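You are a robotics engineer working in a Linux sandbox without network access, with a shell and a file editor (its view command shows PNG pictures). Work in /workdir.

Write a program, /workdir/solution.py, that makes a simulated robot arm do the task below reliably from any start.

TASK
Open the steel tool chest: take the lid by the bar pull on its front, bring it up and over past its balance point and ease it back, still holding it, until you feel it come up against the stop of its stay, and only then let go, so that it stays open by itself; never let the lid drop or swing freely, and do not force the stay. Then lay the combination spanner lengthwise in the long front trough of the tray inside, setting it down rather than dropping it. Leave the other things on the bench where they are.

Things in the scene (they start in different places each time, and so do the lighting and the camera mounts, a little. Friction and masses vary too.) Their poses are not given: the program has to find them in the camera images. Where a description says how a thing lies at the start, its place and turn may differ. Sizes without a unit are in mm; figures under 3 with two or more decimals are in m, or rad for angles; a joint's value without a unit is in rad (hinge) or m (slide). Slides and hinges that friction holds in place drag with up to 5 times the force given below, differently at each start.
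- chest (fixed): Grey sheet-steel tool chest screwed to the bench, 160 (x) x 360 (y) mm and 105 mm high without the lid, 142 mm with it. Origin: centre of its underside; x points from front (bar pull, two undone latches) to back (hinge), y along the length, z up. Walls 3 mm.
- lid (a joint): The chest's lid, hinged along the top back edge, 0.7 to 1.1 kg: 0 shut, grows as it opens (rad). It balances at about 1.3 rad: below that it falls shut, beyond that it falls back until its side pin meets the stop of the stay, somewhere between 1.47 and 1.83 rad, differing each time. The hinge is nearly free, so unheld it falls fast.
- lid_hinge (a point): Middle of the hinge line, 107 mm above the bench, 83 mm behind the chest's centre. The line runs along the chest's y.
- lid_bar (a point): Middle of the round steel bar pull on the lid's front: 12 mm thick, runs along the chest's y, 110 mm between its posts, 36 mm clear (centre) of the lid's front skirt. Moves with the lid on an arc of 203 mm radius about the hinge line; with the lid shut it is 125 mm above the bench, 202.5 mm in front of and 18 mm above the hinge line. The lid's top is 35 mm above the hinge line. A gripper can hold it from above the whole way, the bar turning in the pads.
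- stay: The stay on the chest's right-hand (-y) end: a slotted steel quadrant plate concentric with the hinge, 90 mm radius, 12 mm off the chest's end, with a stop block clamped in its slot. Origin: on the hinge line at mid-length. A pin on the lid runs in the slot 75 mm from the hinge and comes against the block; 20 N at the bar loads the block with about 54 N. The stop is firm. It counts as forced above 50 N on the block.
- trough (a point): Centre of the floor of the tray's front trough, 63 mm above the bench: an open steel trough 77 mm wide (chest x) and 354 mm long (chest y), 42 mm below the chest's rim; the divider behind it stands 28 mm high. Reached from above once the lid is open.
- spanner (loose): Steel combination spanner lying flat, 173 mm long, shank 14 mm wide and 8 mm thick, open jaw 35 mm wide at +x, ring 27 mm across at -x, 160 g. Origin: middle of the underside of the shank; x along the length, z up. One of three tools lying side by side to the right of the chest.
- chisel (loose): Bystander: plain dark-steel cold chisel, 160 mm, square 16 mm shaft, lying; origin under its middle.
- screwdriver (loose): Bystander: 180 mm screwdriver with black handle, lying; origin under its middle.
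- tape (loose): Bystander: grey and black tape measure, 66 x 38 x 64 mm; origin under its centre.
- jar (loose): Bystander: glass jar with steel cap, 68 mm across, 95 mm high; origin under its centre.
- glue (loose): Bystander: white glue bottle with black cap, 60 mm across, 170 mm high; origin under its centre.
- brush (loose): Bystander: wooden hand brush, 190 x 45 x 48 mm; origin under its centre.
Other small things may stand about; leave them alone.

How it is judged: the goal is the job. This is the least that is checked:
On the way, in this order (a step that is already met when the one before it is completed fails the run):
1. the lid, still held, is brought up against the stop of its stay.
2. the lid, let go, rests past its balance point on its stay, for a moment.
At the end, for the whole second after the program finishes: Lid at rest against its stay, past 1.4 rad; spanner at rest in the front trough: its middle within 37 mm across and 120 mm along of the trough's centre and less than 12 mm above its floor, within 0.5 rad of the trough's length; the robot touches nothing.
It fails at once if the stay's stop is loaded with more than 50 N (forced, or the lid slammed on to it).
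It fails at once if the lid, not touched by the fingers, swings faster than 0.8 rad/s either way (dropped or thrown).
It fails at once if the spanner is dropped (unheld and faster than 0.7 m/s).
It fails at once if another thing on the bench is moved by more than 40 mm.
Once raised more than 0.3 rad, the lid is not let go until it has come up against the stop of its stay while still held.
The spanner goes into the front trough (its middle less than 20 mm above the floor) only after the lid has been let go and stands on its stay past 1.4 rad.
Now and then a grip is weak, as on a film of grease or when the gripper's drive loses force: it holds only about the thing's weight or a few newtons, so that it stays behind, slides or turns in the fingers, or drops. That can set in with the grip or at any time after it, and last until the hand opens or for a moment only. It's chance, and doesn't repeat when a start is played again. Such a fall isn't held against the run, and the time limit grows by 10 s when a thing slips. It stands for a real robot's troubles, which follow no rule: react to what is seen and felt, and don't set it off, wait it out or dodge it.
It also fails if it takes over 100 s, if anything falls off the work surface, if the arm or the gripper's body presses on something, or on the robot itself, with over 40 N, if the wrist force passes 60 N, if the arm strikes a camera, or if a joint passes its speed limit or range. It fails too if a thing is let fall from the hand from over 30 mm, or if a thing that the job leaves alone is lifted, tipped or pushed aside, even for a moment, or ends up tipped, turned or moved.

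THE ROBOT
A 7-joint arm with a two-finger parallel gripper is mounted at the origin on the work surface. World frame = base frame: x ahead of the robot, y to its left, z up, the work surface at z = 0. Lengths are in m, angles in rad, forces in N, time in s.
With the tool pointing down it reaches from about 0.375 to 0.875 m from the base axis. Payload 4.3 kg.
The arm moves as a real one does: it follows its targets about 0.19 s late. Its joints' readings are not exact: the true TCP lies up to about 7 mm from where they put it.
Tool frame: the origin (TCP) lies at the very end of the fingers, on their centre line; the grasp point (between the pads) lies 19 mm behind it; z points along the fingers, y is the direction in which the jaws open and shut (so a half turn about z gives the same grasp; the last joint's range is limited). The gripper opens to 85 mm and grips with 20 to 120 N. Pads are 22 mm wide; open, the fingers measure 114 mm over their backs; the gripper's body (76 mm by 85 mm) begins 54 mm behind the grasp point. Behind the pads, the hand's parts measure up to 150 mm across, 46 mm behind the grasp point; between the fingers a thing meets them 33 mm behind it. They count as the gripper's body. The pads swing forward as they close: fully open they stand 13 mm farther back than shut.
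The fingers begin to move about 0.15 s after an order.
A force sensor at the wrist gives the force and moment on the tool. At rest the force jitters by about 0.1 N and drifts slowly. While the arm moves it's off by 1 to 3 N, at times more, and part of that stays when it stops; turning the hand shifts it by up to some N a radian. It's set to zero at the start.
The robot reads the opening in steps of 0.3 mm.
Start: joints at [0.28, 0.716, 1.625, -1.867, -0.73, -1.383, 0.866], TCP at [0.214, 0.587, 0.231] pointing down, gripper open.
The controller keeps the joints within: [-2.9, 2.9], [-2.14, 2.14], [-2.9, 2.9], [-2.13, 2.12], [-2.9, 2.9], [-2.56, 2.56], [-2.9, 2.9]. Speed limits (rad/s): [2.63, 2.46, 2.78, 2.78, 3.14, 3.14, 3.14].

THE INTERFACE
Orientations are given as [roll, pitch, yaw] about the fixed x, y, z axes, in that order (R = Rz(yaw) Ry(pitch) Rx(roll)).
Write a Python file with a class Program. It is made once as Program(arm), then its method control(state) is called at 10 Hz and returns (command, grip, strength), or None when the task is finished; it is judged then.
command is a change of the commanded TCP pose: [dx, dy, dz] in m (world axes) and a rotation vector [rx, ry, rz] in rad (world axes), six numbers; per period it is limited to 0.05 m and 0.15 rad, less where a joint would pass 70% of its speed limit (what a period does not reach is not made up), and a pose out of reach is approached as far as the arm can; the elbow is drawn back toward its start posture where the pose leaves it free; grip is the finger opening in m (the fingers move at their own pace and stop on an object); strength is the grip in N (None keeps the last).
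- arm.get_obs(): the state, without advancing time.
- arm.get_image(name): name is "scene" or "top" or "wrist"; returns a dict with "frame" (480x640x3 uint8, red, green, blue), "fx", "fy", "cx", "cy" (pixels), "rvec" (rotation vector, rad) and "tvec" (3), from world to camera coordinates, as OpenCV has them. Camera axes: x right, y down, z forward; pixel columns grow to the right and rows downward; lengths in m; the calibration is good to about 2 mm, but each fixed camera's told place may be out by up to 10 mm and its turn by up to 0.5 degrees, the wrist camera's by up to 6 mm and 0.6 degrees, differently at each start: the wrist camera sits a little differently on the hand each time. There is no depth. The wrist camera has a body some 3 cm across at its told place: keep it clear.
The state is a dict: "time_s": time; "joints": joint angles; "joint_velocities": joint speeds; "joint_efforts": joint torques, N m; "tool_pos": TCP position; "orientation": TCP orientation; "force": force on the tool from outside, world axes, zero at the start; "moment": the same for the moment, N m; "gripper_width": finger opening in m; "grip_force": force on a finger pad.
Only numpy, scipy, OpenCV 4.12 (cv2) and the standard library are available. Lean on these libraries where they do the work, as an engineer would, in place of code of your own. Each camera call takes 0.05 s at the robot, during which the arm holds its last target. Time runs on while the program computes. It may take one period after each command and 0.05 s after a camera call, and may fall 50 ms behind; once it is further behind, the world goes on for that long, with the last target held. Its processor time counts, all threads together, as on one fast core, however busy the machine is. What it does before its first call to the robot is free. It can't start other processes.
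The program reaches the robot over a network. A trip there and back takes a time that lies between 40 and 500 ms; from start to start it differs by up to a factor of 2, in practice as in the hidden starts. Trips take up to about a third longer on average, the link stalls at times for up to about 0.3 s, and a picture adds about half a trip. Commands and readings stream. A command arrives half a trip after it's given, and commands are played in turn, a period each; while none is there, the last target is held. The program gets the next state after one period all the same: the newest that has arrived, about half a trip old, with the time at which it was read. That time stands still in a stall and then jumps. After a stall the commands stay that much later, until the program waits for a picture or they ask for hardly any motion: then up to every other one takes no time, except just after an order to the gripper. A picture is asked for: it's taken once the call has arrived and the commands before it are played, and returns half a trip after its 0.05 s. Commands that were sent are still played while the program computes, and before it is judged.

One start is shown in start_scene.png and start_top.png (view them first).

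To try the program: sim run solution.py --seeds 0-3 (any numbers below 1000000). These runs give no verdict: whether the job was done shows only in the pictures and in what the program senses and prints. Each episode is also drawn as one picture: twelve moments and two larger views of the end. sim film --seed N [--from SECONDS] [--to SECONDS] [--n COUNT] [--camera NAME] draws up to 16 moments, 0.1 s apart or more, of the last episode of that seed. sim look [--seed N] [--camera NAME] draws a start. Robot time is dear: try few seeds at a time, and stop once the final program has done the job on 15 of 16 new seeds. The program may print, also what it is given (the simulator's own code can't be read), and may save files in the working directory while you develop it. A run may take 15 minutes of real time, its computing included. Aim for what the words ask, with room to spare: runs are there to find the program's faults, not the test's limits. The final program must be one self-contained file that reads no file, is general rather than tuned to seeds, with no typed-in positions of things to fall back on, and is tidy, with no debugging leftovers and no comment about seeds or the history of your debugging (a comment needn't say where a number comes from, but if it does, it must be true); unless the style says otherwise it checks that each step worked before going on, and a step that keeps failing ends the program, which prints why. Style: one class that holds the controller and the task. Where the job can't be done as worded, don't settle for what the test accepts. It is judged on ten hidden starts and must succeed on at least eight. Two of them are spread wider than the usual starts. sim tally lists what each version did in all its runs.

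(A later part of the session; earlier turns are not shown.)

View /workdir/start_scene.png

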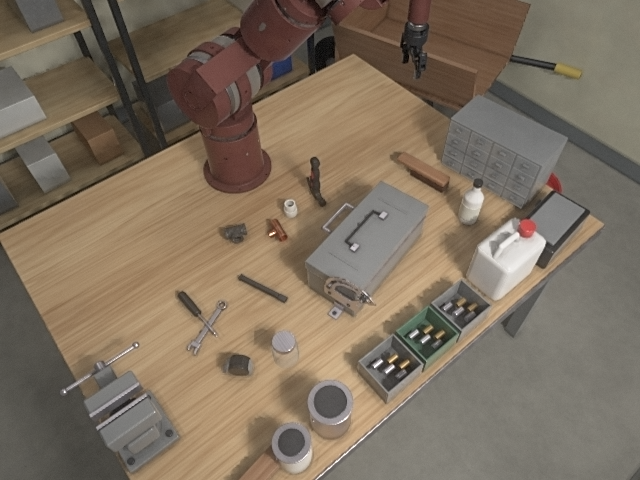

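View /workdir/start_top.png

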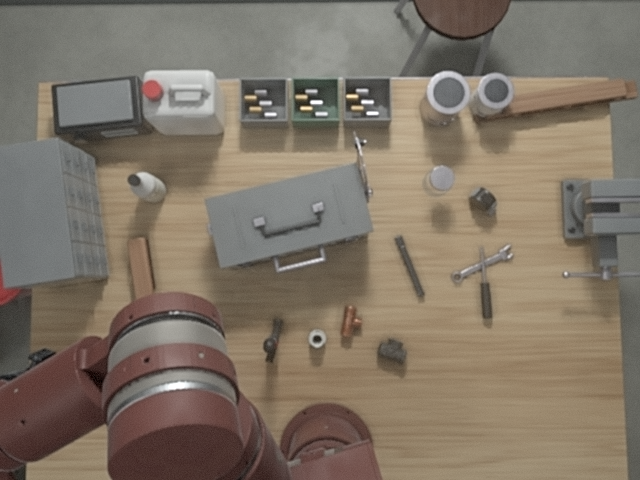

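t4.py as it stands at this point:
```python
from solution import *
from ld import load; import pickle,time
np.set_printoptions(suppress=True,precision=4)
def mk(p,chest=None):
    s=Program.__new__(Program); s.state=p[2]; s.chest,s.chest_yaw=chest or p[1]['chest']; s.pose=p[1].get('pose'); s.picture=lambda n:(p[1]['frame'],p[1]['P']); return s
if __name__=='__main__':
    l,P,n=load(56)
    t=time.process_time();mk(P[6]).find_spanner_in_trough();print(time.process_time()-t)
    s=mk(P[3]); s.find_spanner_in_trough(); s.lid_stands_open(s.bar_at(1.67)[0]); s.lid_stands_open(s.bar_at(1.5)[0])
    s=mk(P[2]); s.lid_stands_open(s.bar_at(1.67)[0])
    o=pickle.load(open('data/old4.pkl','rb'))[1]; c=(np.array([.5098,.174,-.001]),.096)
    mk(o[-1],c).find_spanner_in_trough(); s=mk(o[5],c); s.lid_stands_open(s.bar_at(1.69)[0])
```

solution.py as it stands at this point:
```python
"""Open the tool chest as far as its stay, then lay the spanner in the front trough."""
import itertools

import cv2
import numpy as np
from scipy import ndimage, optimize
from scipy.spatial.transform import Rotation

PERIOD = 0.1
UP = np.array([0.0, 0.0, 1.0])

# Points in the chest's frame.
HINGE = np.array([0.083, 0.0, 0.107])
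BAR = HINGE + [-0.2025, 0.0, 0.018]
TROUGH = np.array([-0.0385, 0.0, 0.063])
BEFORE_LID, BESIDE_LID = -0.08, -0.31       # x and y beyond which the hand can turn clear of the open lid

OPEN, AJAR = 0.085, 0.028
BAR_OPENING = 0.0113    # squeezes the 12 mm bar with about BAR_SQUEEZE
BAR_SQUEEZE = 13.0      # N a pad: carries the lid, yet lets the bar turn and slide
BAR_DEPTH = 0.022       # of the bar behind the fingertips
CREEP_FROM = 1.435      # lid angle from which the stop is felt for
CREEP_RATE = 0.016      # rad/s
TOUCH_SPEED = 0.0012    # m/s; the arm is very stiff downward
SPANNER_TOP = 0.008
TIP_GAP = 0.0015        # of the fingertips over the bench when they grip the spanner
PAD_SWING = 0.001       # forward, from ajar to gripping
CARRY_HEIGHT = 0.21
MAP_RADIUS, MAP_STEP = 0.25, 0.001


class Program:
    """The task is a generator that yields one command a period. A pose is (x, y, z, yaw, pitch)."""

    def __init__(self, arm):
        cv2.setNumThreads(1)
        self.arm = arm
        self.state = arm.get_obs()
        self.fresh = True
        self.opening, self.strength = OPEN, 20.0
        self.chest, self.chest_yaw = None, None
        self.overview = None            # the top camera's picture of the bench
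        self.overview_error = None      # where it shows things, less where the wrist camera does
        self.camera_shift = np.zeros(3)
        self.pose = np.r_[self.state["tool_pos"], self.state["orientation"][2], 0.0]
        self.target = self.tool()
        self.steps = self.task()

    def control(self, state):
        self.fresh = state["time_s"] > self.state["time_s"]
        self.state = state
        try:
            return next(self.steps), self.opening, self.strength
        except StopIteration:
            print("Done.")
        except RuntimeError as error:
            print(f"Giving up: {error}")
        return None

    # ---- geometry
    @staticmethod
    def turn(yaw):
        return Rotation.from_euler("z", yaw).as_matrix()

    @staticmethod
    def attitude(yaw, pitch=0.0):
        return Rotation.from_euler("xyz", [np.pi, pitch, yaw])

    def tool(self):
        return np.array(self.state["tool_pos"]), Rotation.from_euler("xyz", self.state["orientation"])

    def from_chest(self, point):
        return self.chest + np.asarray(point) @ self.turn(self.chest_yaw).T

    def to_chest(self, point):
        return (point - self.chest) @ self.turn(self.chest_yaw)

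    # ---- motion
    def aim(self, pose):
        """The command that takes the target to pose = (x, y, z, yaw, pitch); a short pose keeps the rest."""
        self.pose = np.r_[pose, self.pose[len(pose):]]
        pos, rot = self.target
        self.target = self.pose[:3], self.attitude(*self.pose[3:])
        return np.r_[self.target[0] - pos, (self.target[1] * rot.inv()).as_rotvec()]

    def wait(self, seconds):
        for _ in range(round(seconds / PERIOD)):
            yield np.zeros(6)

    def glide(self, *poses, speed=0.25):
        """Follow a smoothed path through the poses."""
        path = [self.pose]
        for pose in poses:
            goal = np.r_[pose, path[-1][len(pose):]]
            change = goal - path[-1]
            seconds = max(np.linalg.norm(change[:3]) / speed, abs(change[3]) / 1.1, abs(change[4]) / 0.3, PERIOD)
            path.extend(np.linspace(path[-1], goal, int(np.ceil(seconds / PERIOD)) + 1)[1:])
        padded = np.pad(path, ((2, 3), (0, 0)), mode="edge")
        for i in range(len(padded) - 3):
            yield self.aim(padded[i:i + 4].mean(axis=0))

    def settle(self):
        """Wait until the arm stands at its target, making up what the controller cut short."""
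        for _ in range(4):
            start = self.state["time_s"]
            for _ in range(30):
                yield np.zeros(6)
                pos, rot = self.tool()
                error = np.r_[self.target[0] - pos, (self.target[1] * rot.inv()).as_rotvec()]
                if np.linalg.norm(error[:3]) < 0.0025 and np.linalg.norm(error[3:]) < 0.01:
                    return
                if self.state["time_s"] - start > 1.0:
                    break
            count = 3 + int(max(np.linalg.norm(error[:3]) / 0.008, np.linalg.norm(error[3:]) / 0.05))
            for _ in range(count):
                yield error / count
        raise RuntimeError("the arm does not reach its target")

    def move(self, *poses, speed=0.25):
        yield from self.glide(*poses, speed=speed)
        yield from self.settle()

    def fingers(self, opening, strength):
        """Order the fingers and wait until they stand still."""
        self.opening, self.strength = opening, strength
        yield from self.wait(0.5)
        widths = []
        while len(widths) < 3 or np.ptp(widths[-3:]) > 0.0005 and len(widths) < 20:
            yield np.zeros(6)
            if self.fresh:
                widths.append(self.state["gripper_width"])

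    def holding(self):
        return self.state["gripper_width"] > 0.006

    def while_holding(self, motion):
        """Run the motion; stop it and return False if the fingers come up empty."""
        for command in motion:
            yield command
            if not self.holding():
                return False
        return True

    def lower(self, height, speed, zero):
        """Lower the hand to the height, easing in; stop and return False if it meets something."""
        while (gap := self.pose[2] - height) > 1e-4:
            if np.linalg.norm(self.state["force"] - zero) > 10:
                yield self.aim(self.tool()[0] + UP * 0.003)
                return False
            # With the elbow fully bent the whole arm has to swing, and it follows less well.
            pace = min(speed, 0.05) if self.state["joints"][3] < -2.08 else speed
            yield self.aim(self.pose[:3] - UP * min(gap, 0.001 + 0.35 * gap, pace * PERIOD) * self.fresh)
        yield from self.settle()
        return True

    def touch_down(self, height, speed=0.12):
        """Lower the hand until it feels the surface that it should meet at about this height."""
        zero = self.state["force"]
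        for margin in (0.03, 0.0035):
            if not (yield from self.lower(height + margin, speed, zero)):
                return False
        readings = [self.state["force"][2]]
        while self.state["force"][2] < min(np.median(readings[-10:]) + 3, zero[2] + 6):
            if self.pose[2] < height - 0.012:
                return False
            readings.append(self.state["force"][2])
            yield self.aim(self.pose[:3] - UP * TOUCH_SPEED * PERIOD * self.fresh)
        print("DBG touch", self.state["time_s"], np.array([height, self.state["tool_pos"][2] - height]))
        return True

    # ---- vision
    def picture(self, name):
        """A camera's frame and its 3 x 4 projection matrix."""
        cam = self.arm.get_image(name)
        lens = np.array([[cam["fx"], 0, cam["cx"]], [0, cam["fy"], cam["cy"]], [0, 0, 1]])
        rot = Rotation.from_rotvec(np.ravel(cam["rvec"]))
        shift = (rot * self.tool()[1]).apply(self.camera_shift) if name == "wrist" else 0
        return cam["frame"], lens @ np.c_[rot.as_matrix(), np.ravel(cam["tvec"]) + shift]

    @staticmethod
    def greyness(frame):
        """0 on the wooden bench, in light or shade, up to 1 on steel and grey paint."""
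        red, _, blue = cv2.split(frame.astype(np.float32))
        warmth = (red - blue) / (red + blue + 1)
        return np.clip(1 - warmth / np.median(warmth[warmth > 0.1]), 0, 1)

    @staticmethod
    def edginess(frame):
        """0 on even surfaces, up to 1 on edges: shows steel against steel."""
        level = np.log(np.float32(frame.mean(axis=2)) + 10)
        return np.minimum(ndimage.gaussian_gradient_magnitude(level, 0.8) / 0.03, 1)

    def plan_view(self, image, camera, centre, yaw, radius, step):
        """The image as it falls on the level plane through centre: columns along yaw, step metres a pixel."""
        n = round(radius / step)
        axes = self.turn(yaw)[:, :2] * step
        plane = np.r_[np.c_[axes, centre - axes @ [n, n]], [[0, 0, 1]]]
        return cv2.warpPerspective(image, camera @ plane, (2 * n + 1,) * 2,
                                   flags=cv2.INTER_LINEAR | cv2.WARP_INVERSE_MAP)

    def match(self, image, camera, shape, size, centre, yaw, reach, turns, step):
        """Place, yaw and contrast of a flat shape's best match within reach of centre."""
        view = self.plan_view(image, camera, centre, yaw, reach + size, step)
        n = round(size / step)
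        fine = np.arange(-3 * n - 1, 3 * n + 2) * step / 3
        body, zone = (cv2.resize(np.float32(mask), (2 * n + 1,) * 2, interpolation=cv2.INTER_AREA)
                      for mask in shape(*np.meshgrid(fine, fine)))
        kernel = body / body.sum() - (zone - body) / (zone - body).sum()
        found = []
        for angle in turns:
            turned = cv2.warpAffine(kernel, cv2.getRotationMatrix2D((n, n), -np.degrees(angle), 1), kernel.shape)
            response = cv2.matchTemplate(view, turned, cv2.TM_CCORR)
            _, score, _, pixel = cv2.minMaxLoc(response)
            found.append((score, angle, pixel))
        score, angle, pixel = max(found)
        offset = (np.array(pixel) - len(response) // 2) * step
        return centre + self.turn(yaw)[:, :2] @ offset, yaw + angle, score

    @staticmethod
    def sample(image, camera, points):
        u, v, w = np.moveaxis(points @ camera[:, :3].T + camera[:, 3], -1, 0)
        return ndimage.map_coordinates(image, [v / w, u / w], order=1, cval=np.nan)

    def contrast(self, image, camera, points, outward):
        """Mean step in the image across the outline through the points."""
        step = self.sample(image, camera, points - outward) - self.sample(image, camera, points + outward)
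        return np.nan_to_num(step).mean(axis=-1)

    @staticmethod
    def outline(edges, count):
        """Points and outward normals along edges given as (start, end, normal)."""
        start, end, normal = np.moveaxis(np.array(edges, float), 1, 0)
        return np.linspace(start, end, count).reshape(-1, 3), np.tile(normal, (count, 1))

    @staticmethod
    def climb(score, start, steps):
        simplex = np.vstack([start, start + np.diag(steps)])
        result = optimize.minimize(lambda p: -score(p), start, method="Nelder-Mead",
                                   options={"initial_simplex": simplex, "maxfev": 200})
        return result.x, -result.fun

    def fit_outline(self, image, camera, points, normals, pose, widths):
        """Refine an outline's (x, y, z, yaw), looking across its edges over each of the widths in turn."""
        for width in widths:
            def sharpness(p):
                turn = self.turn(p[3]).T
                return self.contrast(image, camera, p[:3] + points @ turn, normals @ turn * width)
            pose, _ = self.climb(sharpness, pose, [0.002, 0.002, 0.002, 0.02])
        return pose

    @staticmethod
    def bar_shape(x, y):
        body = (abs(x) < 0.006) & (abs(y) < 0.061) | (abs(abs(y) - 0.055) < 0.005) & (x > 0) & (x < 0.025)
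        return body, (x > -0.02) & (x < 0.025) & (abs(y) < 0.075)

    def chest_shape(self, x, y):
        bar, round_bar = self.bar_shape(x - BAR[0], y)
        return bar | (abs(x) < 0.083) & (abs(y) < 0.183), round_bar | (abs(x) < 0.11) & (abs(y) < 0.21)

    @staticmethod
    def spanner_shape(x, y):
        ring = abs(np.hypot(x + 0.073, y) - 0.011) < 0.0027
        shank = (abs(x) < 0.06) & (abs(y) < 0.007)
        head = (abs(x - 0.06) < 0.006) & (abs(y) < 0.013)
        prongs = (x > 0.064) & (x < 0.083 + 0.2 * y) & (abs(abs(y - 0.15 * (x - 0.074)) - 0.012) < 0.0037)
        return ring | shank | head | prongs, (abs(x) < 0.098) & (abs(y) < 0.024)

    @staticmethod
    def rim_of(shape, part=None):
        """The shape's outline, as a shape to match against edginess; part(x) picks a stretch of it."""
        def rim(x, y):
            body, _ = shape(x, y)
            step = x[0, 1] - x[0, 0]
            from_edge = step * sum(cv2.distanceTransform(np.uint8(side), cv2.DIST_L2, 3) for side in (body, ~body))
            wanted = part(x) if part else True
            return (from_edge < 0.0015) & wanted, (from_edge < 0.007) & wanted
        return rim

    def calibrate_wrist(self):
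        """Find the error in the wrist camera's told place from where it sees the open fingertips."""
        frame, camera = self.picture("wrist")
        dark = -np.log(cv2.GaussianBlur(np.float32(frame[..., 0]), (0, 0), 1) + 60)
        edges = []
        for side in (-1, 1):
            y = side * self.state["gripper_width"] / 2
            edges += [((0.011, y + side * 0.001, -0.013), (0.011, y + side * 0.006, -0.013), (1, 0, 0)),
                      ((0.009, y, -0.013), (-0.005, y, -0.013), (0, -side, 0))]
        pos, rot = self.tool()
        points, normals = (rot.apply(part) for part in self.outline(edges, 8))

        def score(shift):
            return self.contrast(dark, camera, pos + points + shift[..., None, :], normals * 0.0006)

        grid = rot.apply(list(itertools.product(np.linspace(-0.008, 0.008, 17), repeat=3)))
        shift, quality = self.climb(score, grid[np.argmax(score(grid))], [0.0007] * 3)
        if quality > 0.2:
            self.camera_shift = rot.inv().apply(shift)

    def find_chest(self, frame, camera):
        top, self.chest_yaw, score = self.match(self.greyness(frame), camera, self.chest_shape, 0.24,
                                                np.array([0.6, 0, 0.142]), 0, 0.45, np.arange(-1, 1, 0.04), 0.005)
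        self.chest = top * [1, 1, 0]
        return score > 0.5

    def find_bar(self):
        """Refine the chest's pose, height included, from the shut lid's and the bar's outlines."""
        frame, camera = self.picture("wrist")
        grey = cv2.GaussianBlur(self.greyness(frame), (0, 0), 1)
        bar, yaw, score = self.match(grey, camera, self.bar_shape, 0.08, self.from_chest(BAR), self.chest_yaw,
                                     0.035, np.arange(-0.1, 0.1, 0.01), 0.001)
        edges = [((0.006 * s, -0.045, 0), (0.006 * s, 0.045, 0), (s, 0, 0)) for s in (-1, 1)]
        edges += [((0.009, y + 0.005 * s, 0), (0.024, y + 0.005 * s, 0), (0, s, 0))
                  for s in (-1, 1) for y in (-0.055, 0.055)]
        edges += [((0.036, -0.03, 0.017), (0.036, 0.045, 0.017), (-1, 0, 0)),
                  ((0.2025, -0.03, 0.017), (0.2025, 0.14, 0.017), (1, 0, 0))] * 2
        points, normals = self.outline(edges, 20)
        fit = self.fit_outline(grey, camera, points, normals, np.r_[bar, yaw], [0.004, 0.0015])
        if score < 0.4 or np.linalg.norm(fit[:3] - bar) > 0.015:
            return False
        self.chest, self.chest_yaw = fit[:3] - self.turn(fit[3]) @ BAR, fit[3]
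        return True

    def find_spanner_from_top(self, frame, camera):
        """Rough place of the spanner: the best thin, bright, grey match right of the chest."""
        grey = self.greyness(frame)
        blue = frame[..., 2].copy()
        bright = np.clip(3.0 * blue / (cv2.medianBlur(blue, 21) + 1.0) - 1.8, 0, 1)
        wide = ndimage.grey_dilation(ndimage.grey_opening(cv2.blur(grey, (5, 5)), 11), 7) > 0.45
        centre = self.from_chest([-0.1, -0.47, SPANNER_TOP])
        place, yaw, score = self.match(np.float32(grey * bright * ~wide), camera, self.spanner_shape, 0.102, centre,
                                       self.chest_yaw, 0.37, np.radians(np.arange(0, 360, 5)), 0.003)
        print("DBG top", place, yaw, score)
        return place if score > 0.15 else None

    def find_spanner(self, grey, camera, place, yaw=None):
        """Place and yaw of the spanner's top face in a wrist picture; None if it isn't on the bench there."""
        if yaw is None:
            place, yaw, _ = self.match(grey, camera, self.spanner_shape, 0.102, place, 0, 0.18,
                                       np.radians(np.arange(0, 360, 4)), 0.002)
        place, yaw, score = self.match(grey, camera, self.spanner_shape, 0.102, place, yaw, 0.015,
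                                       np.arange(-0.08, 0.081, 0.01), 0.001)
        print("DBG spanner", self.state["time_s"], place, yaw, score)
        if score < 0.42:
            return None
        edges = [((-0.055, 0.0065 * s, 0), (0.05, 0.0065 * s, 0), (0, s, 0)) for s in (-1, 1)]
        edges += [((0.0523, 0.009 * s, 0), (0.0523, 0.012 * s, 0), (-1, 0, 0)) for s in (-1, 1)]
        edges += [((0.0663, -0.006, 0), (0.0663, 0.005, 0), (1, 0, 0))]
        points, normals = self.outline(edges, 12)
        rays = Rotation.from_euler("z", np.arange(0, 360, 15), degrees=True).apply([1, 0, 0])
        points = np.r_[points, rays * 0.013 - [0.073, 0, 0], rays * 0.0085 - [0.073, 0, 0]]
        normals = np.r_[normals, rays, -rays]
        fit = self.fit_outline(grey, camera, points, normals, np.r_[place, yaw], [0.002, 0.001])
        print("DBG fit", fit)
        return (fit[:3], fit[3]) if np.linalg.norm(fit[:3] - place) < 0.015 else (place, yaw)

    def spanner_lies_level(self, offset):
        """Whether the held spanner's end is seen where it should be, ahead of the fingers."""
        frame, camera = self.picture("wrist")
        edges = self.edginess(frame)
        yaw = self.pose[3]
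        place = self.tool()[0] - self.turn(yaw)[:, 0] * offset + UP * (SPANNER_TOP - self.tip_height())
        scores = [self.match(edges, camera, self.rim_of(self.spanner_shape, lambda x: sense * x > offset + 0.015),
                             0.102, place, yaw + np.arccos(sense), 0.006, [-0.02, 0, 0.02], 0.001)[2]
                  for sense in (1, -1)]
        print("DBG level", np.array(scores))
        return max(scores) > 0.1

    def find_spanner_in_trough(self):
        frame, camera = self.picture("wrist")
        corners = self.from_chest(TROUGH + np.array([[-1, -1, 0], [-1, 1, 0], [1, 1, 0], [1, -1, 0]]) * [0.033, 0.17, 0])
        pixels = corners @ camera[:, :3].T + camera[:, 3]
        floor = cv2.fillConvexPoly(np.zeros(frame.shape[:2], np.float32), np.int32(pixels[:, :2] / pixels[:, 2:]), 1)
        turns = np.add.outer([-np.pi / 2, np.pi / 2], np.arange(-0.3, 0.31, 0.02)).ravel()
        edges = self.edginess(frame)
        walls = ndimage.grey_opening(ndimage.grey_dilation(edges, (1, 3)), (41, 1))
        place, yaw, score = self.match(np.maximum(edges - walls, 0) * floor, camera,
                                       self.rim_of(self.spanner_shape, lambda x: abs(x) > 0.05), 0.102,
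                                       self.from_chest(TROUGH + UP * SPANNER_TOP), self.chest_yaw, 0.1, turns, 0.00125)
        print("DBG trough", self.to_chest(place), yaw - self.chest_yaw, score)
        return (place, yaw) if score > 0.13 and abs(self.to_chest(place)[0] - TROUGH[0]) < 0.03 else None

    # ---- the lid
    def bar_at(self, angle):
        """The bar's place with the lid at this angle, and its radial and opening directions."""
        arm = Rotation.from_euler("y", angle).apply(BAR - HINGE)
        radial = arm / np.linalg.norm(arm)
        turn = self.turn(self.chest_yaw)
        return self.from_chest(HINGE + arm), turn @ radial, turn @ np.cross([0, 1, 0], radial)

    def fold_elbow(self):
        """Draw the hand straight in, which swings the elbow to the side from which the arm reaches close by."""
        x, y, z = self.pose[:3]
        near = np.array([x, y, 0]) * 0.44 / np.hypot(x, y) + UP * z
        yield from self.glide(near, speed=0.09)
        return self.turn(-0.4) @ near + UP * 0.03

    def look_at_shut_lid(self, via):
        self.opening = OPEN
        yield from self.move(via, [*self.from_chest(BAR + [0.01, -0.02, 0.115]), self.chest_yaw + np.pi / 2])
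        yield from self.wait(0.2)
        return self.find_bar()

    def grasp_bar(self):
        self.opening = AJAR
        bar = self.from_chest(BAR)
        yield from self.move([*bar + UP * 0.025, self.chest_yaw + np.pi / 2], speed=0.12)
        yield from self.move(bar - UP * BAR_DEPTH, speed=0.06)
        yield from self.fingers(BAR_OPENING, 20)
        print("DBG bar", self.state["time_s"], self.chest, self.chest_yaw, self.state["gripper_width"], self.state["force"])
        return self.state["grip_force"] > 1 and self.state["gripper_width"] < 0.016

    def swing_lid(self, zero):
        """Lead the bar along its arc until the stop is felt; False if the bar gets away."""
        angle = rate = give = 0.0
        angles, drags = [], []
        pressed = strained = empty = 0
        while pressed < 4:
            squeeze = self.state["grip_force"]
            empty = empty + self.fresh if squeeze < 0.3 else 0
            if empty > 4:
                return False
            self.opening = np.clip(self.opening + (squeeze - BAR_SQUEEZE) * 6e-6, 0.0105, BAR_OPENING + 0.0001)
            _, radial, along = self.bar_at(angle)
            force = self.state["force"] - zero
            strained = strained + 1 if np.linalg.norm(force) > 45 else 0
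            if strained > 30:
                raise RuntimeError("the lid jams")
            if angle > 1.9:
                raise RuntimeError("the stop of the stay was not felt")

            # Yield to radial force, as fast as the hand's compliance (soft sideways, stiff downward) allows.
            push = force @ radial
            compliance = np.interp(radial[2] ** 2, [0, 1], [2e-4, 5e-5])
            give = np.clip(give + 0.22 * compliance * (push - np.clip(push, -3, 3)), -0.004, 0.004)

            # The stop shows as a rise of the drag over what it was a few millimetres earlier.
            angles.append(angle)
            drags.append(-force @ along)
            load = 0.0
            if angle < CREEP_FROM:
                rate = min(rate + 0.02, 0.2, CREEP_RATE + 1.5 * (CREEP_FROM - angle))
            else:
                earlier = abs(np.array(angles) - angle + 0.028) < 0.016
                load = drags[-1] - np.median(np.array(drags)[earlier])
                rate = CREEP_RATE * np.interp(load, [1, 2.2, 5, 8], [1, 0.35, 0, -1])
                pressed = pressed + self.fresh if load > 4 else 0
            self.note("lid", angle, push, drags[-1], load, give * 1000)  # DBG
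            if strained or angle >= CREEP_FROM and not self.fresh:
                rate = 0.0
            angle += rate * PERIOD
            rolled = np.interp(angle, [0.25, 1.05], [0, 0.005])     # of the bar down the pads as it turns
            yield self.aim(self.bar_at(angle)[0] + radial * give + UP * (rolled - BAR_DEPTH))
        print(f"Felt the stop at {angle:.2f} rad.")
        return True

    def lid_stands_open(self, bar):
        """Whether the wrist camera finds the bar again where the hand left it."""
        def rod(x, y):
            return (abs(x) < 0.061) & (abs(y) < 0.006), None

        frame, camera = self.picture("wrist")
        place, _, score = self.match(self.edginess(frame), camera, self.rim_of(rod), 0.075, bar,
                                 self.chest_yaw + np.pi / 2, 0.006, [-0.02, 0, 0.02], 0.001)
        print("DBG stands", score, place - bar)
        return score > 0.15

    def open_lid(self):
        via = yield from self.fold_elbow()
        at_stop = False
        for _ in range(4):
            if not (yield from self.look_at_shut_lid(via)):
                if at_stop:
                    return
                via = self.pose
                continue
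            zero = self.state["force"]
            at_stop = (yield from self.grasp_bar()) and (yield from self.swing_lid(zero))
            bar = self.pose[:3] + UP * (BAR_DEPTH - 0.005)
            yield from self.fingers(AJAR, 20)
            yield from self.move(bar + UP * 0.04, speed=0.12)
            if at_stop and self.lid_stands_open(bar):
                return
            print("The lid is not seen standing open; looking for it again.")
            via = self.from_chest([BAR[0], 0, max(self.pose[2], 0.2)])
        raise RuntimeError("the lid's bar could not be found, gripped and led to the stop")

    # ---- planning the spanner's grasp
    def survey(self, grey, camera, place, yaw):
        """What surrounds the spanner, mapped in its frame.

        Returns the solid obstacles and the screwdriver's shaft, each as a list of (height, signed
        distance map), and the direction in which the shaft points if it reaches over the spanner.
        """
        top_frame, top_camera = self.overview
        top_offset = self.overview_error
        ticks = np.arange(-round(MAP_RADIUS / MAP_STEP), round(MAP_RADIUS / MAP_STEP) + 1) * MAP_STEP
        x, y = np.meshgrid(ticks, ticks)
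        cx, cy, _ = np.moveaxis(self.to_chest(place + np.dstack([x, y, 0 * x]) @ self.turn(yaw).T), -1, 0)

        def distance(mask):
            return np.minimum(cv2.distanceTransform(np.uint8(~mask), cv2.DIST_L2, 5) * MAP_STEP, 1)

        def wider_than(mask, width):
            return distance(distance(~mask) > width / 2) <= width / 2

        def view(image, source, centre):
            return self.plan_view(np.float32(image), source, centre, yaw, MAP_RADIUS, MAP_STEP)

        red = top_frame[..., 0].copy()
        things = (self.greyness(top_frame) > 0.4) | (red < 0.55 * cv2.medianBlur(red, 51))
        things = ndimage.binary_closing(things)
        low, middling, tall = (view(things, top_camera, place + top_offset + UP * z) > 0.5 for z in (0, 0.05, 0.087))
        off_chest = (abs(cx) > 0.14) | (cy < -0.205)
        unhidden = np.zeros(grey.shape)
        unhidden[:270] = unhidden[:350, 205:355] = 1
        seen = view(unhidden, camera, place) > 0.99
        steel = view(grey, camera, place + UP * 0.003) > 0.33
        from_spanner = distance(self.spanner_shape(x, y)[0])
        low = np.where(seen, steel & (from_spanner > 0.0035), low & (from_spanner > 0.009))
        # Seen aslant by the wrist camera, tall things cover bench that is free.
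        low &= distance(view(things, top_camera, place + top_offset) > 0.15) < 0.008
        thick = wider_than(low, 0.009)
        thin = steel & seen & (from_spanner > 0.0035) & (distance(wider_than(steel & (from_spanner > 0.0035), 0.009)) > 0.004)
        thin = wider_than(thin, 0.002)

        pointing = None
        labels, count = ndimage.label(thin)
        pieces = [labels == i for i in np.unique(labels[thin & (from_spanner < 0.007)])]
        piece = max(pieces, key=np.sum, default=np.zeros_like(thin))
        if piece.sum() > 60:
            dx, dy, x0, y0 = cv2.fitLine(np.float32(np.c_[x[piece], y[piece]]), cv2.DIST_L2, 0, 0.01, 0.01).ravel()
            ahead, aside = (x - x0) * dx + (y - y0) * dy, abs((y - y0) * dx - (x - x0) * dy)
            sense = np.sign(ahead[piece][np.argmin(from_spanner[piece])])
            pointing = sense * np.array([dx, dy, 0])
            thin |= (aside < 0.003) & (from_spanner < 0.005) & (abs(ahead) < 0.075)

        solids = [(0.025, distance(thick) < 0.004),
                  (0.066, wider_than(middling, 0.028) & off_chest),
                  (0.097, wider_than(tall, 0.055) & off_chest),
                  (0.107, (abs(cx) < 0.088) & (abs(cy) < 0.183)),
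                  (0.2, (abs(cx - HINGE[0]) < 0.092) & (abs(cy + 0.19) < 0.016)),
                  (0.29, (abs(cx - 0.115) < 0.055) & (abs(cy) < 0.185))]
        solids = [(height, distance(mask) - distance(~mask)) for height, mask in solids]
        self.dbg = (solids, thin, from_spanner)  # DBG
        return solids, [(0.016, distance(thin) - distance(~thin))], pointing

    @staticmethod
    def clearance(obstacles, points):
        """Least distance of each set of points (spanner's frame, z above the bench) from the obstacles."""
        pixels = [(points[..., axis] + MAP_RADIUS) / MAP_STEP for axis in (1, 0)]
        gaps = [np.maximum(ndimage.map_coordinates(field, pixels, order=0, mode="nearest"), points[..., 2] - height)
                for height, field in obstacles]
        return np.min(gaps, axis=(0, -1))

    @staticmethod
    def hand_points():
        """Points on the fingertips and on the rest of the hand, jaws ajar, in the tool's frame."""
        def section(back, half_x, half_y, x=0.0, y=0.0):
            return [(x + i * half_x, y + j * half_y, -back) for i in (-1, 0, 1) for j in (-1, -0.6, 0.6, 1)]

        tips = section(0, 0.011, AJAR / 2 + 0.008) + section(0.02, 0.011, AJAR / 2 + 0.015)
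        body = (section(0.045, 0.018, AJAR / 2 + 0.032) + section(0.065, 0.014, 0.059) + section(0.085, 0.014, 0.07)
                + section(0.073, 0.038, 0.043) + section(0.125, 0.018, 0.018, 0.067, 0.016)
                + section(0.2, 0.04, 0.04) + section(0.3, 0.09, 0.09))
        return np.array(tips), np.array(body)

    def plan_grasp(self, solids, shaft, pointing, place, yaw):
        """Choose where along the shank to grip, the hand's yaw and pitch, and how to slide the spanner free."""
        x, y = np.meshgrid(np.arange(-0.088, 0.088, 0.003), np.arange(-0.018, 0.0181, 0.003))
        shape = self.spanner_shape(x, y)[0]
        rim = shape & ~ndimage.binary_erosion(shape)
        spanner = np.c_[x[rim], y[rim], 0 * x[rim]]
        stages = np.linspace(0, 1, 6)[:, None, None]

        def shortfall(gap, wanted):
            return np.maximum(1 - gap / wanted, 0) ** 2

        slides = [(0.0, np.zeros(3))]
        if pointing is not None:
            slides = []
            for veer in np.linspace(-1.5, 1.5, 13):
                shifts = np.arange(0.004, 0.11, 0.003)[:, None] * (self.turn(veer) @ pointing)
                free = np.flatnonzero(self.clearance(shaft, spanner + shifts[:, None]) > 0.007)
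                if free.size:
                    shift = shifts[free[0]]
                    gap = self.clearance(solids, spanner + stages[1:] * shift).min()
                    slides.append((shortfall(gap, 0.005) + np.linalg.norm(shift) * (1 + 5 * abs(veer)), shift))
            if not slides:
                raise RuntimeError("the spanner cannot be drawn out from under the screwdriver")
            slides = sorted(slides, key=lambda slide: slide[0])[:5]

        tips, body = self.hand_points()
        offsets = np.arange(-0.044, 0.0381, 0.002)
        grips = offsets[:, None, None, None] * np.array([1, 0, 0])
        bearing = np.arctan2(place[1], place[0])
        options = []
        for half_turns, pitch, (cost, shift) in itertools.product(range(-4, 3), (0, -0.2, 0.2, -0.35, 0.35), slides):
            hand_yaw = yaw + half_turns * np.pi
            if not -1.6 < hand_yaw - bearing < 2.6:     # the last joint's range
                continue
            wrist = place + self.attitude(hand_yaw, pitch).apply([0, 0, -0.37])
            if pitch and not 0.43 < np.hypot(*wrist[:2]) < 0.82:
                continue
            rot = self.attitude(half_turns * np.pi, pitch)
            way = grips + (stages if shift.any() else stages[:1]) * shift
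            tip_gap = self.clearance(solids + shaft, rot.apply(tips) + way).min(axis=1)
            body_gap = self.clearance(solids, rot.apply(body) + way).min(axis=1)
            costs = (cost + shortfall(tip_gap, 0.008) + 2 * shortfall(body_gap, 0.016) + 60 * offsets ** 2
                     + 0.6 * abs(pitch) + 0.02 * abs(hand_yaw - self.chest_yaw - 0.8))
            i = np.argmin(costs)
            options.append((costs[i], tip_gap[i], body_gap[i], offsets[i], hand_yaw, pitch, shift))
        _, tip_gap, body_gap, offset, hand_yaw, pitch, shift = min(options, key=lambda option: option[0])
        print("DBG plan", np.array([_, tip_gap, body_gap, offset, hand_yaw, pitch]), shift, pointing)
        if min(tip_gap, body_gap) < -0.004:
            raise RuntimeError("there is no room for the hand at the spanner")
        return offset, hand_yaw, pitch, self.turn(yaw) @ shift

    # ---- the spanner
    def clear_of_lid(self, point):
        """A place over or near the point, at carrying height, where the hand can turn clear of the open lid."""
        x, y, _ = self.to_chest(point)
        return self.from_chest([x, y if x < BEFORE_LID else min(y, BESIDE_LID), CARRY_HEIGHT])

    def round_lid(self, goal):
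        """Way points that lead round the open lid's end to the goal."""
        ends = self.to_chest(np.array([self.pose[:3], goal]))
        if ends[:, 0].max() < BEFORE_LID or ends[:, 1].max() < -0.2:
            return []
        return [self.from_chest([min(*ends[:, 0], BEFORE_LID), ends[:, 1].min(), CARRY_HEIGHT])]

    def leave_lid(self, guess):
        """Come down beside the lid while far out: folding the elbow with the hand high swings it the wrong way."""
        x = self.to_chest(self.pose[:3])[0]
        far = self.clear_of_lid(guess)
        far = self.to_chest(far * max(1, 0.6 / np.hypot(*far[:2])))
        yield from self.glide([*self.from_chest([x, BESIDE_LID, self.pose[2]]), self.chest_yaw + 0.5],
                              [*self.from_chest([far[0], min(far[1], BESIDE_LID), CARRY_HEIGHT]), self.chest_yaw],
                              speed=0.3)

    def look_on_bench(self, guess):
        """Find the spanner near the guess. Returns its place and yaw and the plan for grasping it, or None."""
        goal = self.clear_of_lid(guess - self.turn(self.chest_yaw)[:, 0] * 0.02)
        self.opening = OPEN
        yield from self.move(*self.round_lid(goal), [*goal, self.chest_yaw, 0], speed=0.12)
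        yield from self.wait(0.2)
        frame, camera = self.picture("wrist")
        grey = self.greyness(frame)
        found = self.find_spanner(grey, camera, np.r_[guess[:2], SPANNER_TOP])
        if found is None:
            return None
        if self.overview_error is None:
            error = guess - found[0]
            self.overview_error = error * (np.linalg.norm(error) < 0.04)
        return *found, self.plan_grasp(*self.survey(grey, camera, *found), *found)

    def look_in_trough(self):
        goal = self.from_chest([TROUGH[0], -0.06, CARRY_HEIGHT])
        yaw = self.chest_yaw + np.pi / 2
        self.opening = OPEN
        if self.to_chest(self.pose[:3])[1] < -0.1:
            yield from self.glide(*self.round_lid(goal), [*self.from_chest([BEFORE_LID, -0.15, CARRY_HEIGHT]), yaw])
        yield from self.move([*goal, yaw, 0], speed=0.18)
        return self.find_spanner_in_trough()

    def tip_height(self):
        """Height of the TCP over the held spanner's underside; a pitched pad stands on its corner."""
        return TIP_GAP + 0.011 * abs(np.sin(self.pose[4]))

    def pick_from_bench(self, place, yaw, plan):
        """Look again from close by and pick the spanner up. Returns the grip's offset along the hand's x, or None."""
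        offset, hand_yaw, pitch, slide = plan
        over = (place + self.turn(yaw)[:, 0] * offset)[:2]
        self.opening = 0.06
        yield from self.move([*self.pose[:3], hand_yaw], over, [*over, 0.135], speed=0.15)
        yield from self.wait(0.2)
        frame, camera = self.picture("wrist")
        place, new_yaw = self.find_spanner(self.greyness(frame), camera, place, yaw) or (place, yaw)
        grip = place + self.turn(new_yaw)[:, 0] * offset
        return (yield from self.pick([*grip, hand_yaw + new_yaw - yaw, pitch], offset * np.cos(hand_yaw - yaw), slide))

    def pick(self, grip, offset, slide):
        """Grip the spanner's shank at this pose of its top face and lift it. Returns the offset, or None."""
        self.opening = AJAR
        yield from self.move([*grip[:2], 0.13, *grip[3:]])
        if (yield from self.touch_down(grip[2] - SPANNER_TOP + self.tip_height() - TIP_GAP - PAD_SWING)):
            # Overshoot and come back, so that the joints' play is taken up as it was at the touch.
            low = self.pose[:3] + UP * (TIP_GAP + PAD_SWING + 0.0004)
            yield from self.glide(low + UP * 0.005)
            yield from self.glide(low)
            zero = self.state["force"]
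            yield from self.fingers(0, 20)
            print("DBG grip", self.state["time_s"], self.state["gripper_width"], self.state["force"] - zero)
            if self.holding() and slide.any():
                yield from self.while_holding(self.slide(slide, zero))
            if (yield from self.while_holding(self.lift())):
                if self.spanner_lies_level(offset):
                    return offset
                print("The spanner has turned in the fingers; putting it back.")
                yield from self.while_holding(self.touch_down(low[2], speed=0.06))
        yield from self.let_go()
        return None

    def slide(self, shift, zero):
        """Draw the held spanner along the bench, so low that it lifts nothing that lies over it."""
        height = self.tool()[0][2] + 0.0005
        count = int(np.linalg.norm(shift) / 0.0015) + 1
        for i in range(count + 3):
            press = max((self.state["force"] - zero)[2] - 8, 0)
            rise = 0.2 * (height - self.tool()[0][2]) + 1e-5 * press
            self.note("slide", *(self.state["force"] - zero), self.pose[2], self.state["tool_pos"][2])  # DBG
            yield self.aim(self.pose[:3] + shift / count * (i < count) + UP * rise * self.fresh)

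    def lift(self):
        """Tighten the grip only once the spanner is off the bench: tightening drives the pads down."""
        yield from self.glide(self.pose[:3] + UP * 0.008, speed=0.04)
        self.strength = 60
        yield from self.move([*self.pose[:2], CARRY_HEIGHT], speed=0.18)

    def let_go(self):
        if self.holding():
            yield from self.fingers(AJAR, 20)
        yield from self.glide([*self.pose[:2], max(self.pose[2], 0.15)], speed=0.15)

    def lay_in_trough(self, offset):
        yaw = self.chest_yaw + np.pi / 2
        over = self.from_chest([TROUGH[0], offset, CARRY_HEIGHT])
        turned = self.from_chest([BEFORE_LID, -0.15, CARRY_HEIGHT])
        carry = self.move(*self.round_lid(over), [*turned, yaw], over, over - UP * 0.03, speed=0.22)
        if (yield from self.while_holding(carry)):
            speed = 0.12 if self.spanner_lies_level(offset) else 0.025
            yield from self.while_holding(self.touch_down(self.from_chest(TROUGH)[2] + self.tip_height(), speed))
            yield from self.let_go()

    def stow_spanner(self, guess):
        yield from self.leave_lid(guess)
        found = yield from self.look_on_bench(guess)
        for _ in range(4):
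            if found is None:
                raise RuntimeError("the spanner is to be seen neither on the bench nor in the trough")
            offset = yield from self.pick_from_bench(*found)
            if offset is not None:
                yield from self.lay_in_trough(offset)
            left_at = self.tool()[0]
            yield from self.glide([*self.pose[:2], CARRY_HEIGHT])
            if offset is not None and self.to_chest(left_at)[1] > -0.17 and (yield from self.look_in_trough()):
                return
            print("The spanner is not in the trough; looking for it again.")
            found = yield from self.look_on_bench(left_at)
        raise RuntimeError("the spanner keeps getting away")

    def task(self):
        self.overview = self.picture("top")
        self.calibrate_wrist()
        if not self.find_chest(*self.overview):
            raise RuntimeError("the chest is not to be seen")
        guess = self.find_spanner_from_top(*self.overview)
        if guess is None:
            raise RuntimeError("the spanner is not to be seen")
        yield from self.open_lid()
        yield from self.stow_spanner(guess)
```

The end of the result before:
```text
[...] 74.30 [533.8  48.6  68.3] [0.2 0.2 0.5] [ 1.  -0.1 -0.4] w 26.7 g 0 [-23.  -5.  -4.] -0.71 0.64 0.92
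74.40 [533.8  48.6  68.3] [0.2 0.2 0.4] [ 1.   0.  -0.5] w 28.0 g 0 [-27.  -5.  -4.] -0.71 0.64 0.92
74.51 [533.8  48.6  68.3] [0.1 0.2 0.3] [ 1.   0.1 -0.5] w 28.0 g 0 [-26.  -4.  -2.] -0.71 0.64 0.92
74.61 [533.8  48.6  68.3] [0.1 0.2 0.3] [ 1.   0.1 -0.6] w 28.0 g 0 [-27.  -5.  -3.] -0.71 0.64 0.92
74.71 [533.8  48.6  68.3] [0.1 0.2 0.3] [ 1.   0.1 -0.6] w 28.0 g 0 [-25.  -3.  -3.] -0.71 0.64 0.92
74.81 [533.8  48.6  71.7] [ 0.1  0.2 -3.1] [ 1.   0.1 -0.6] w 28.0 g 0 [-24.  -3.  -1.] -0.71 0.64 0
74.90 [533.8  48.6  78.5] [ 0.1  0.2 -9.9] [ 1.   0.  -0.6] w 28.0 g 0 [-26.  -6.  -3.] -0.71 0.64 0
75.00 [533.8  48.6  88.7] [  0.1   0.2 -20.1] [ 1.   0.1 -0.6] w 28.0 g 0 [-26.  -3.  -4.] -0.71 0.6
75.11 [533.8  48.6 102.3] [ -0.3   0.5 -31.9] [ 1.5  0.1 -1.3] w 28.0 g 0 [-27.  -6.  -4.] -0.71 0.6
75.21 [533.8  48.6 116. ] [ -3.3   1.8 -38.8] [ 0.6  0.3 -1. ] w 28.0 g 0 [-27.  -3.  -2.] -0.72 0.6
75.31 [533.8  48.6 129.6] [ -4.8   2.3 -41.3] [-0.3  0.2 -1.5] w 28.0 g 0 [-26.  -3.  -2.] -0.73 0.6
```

```bash
cd /workdir; python3 - <<'E'
s=open('solution.py').read()
def rep(a,b):
    global s
    assert s.count(a)==1,(s.count(a),a); s=s.replace(a,b)
def between(a,b,new):
    global s
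    i=s.index(a); j=s.index(b,i) if b else len(s); s=s[:i]+new+s[j:]
between("    @staticmethod\n    def edginess","    def plan_view","")
between("    @staticmethod\n    def rim_of","    def calibrate_wrist","")
between("    def match(","    @staticmethod\n    def sample",'''    @staticmethod
    def draw(shape, size, step):
        """A shape's body, and the zone in which it is compared, as pictures reaching size from its origin."""
        n = round(size / step)
        fine = np.arange(-3 * n - 1, 3 * n + 2) * step / 3
        return [cv2.resize(np.float32(mask), (2 * n + 1,) * 2, interpolation=cv2.INTER_AREA)
                for mask in shape(*np.meshgrid(fine, fine))]

    @staticmethod
    def turned(image, angle):
        middle = (len(image) // 2,) * 2
        return cv2.warpAffine(image, cv2.getRotationMatrix2D(middle, -np.degrees(angle), 1), image.shape)

    def best_match(self, view, kernels, centre, yaw, step):
        """Place, yaw and score of the best fit to a plan view among kernels, given by their turn."""
        found = []
        for angle, kernel in kernels.items():
            response = cv2.matchTemplate(view, kernel, cv2.TM_CCORR)
            _, score, _, pixel = cv2.minMaxLoc(response)
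            found.append((score, angle, pixel))
        score, angle, pixel = max(found)
        offset = (np.array(pixel) - len(response) // 2) * step
        return centre + self.turn(yaw)[:, :2] @ offset, yaw + angle, score

    def match(self, image, camera, shape, size, centre, yaw, reach, turns, step):
        """Find a flat shape within reach of centre by its contrast with what surrounds it."""
        view = self.plan_view(image, camera, centre, yaw, reach + size, step)
        body, zone = self.draw(shape, size, step)
        kernel = body / body.sum() - (zone - body) / (zone - body).sum()
        return self.best_match(view, {angle: self.turned(kernel, angle) for angle in turns}, centre, yaw, step)

    def match_edges(self, frame, camera, shape, centre, yaw, reach, turns, size=0.095, step=0.001):
        """Find steel against steel: the score is the share of the shape's outline that edges run along."""
        def directions(image, floor):
            gx, gy = (ndimage.gaussian_filter(image, 0.9, order=order) for order in ((0, 1), (1, 0)))
            return np.dstack([gx * gx - gy * gy, 2 * gx * gy]) / (gx * gx + gy * gy + floor ** 2)

        level = np.log(np.float32(frame.mean(axis=2)) + 10)
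        view = directions(self.plan_view(level, camera, centre, yaw, reach + size, step), 0.01)
        body, zone = self.draw(shape, size, step)
        kernels = {}
        for angle in turns:
            kernel = directions(self.turned(body, angle), 0.3) * self.turned(zone, angle)[..., None]
            kernels[angle] = kernel / np.linalg.norm(kernel, axis=2).sum()
        return self.best_match(view, kernels, centre, yaw, step)

''')
between("    def spanner_lies_level","    # ---- the lid",'''    def spanner_lies_level(self):
        """Whether the held spanner's end is seen where it should be, ahead of the fingers."""
        def end_ahead(sense):
            return lambda x, y: (self.spanner_shape(sense * x, sense * y)[0], x > max(offset + 0.015, 0.045))

        offset, height = self.hold
        frame, camera = self.picture("wrist")
        yaw = self.pose[3]
        place = self.tool()[0] - self.turn(yaw)[:, 0] * offset + UP * (SPANNER_TOP - height)
        score = max(self.match_edges(frame, camera, end_ahead(sense), place, yaw, 0.007, [0])[2] for sense in (1, -1))
        print("DBG level", score)
        return score > 0.3

    def find_spanner_in_trough(self):
        def ends(x, y):
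            return self.spanner_shape(x, y)[0], abs(x) > 0.05

        turns = np.add.outer([-np.pi / 2, np.pi / 2], np.arange(-0.3, 0.31, 0.02)).ravel()
        place, yaw, score = self.match_edges(*self.picture("wrist"), ends, self.from_chest(TROUGH + UP * SPANNER_TOP),
                                             self.chest_yaw, 0.1, turns, step=0.00125)
        print("DBG trough", self.to_chest(place), yaw - self.chest_yaw, score)
        return score > 0.25 and abs(self.to_chest(place)[0] - TROUGH[0]) < 0.033

''')
between("            return (abs(x) < 0.061) & (abs(y) < 0.006), None","    def open_lid",'''            return (abs(x) < 0.061) & (abs(y) < 0.006), abs(x) < 0.07

        place, _, score = self.match_edges(*self.picture("wrist"), rod, bar, self.chest_yaw + np.pi / 2, 0.006,
                                           [-0.02, 0, 0.02])
        print("DBG stands", score, place - bar)
        return score > 0.5

''')
rep('''        self.overview = None ''','''        self.hold = None                # the TCP's place on the held spanner: along the hand's x, and up
        self.overview = None ''')
between("    def settle(","            count = 3",'''    def settle(self, still=True):
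        """Wait until the arm is at its target, making up what the controller cut short."""
        for _ in range(4):
            start = self.state["time_s"]
            while self.state["time_s"] < start + 1.1:
                before = self.tool()[0]
                yield np.zeros(6)
                pos, rot = self.tool()
                error = np.r_[self.target[0] - pos, (self.target[1] * rot.inv()).as_rotvec()]
                there = np.linalg.norm(error[:3]) < 0.003 and np.linalg.norm(error[3:]) < 0.01
                if there and (not still or self.fresh and np.linalg.norm(pos - before) < 0.0004):
                    return
''')
rep('''    def move(self, *poses, speed=0.25):
        yield from self.glide(*poses, speed=speed)
        yield from self.settle()''','''    def move(self, *poses, speed=0.25, still=True):
        yield from self.glide(*poses, speed=speed)
        yield from self.settle(still)''')
s=s.replace("        yield from self.wait(0.2)\n","")
rep("self.chest_yaw + np.pi / 2], speed=0.12)","self.chest_yaw + np.pi / 2], speed=0.12, still=False)")
rep("0.001 + 0.35 * gap","0.0005 + 0.33 * gap")
rep('''        yield from self.settle()
        return True''','''        yield from self.settle(still=False)
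        return True''')
rep("(0.03, 0.0035)","(0.03, 0.004)")
rep("TOUCH_SPEED = 0.0012","TOUCH_SPEED = 0.0015")
between("    def tip_height","    def pick_from_bench","")
between("    def pick_from_bench","    def slide(",'''    def pick(self, place, yaw, plan):
        """Look again from close by, grip the spanner and lift it; False if it is not then level in the hand."""
        offset, hand_yaw, pitch, slide = plan
        over = (place + self.turn(yaw)[:, 0] * offset)[:2]
        self.opening = 0.06
        yield from self.move([*self.pose[:3], hand_yaw], over, [*over, 0.135], speed=0.15)
        frame, camera = self.picture("wrist")
        place, new_yaw = self.find_spanner(self.greyness(frame), camera, place, yaw) or (place, yaw)
        grip = place + self.turn(new_yaw)[:, 0] * offset
        self.opening = AJAR
        yield from self.move([*grip[:2], 0.13, hand_yaw + new_yaw - yaw, pitch], still=False)

        corner = 0.011 * abs(np.sin(pitch))     # a pitched pad stands on its corner
        if (yield from self.touch_down(grip[2] - SPANNER_TOP + corner - PAD_SWING)):
            bench = self.tool()[0][2] - corner + PAD_SWING
            # Overshoot and come back, so that the joints' play is taken up as it was at the touch.
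            low = self.pose[:3] + UP * (TIP_GAP + PAD_SWING)
            yield from self.glide(low + UP * 0.005)
            yield from self.move(low)
            zero = self.state["force"]
            yield from self.fingers(SHANK_OPENING, 20)
            self.hold = offset * np.cos(hand_yaw - yaw), self.tool()[0][2] - bench
            print("DBG grip", self.state["time_s"], self.state["grip_force"], np.array(self.hold), self.state["force"] - zero)
            if slide.any():
                yield from self.slide(slide, zero)
            if (yield from self.while_holding(self.lift())):
                if self.spanner_lies_level():
                    return True
                print("The spanner has turned in the fingers; putting it back.")
                yield from self.while_holding(self.touch_down(low[2], speed=0.06))
        yield from self.let_go()
        return False

''')
rep('''        self.strength = 60
''','''        self.opening, self.strength = 0, 60
''')
rep("def lay_in_trough(self, offset):\n","def lay_in_trough(self):\n        offset, height = self.hold\n")
rep("self.spanner_lies_level(offset) else","self.spanner_lies_level() else")
rep("self.tip_height(), speed","height, speed")
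rep('''            offset = yield from self.pick_from_bench(*found)
            if offset is not None:
                yield from self.lay_in_trough(offset)''','''            picked = yield from self.pick(*found)
            if picked:
                yield from self.lay_in_trough()''')
rep("if offset is not None and self","if picked and self")
rep("TIP_GAP = 0.0015 ","SHANK_OPENING = 0.0131  # squeezes the 14 mm shank lightly\nTIP_GAP = 0.0017 ")
rep("if score < 0.42:","if score < 0.5:")
open('solution.py','w').write(s)
E
cat > t6.py <<'E'
from t4 import *
for sd,h in ((4,(-.016,.003)),(47,(-.03,.0055))):
    l,P,n=load(sd)
    for i in (6,7,8,5,3):
        s=mk(P[i]);s.hold=h;s.spanner_lies_level()
    mk(P[8]).find_spanner_in_trough();mk(P[7]).find_spanner_in_trough()
E
python3 t4.py; python3 t6.py
```

```text
Traceback (most recent call last):
  File "/workdir/t4.py", line 8, in <module>
    t=time.process_time();mk(P[6]).find_spanner_in_trough();print(time.process_time()-t)
                          ~~~~~~~~~~~~~~~~~~~~~~~~~~~~~~~^^
  File "/workdir/solution.py", line 387, in find_spanner_in_trough
    place, yaw, score = self.match_edges(*self.picture("wrist"), ends, self.from_chest(TROUGH + UP * SPANNER_TOP),
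                        ~~~~~~~~~~~~~~~~^^^^^^^^^^^^^^^^^^^^^^^^^^^^^^^^^^^^^^^^^^^^^^^^^^^^^^^^^^^^^^^^^^^^^^^^^^
  File "/workdir/solution.py", line 235, in match_edges
    view = directions(self.plan_view(level, camera, centre, yaw, reach + size, step), 0.01)
  File "/workdir/solution.py", line 232, in directions
    return np.dstack([gx * gx - gy * gy, 2 * gx * gy]) / (gx * gx + gy * gy + floor ** 2)
           ~~~~~~~~~~~~~~~~~~~~~~~~~~~~~~~~~~~~~~~~~~~~^~~~~~~~~~~~~~~~~~~~~~~~~~~~~~~~~~
ValueError: operands could not be broadcast together with shapes (313,313,2) (313,313) 
Traceback (most recent call last):
  File "/workdir/t6.py", line 5, in <module>
    s=mk(P[i]);s.hold=h;s.spanner_lies_level()
                        ~~~~~~~~~~~~~~~~~~~~^^
  File "/workdir/solution.py", line 378, in spanner_lies_level
    score = max(self.match_edges(frame, camera, end_ahead(sense), place, yaw, 0.007, [0])[2] for sense in (1, -1))
  File "/workdir/solution.py", line 378, in <genexpr>
    score = max(self.match_edges(frame, camera, end_ahead(sense), place, yaw, 0.007, [0])[2] for sense in (1, -1))
                ~~~~~~~~~~~~~~~~^^^^^^^^^^^^^^^^^^^^^^^^^^^^^^^^^^^^^^^^^^^^^^^^^^^^^^^^^
  File "/workdir/solution.py", line 235, in match_edges
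    view = directions(self.plan_view(level, camera, centre, yaw, reach + size, step), 0.01)
  File "/workdir/solution.py", line 232, in directions
    return np.dstack([gx * gx - gy * gy, 2 * gx * gy]) / (gx * gx + gy * gy + floor ** 2)
           ~~~~~~~~~~~~~~~~~~~~~~~~~~~~~~~~~~~~~~~~~~~~^~~~~~~~~~~~~~~~~~~~~~~~~~~~~~~~~~
ValueError: operands could not be broadcast together with shapes (205,205,2) (205,205)
```

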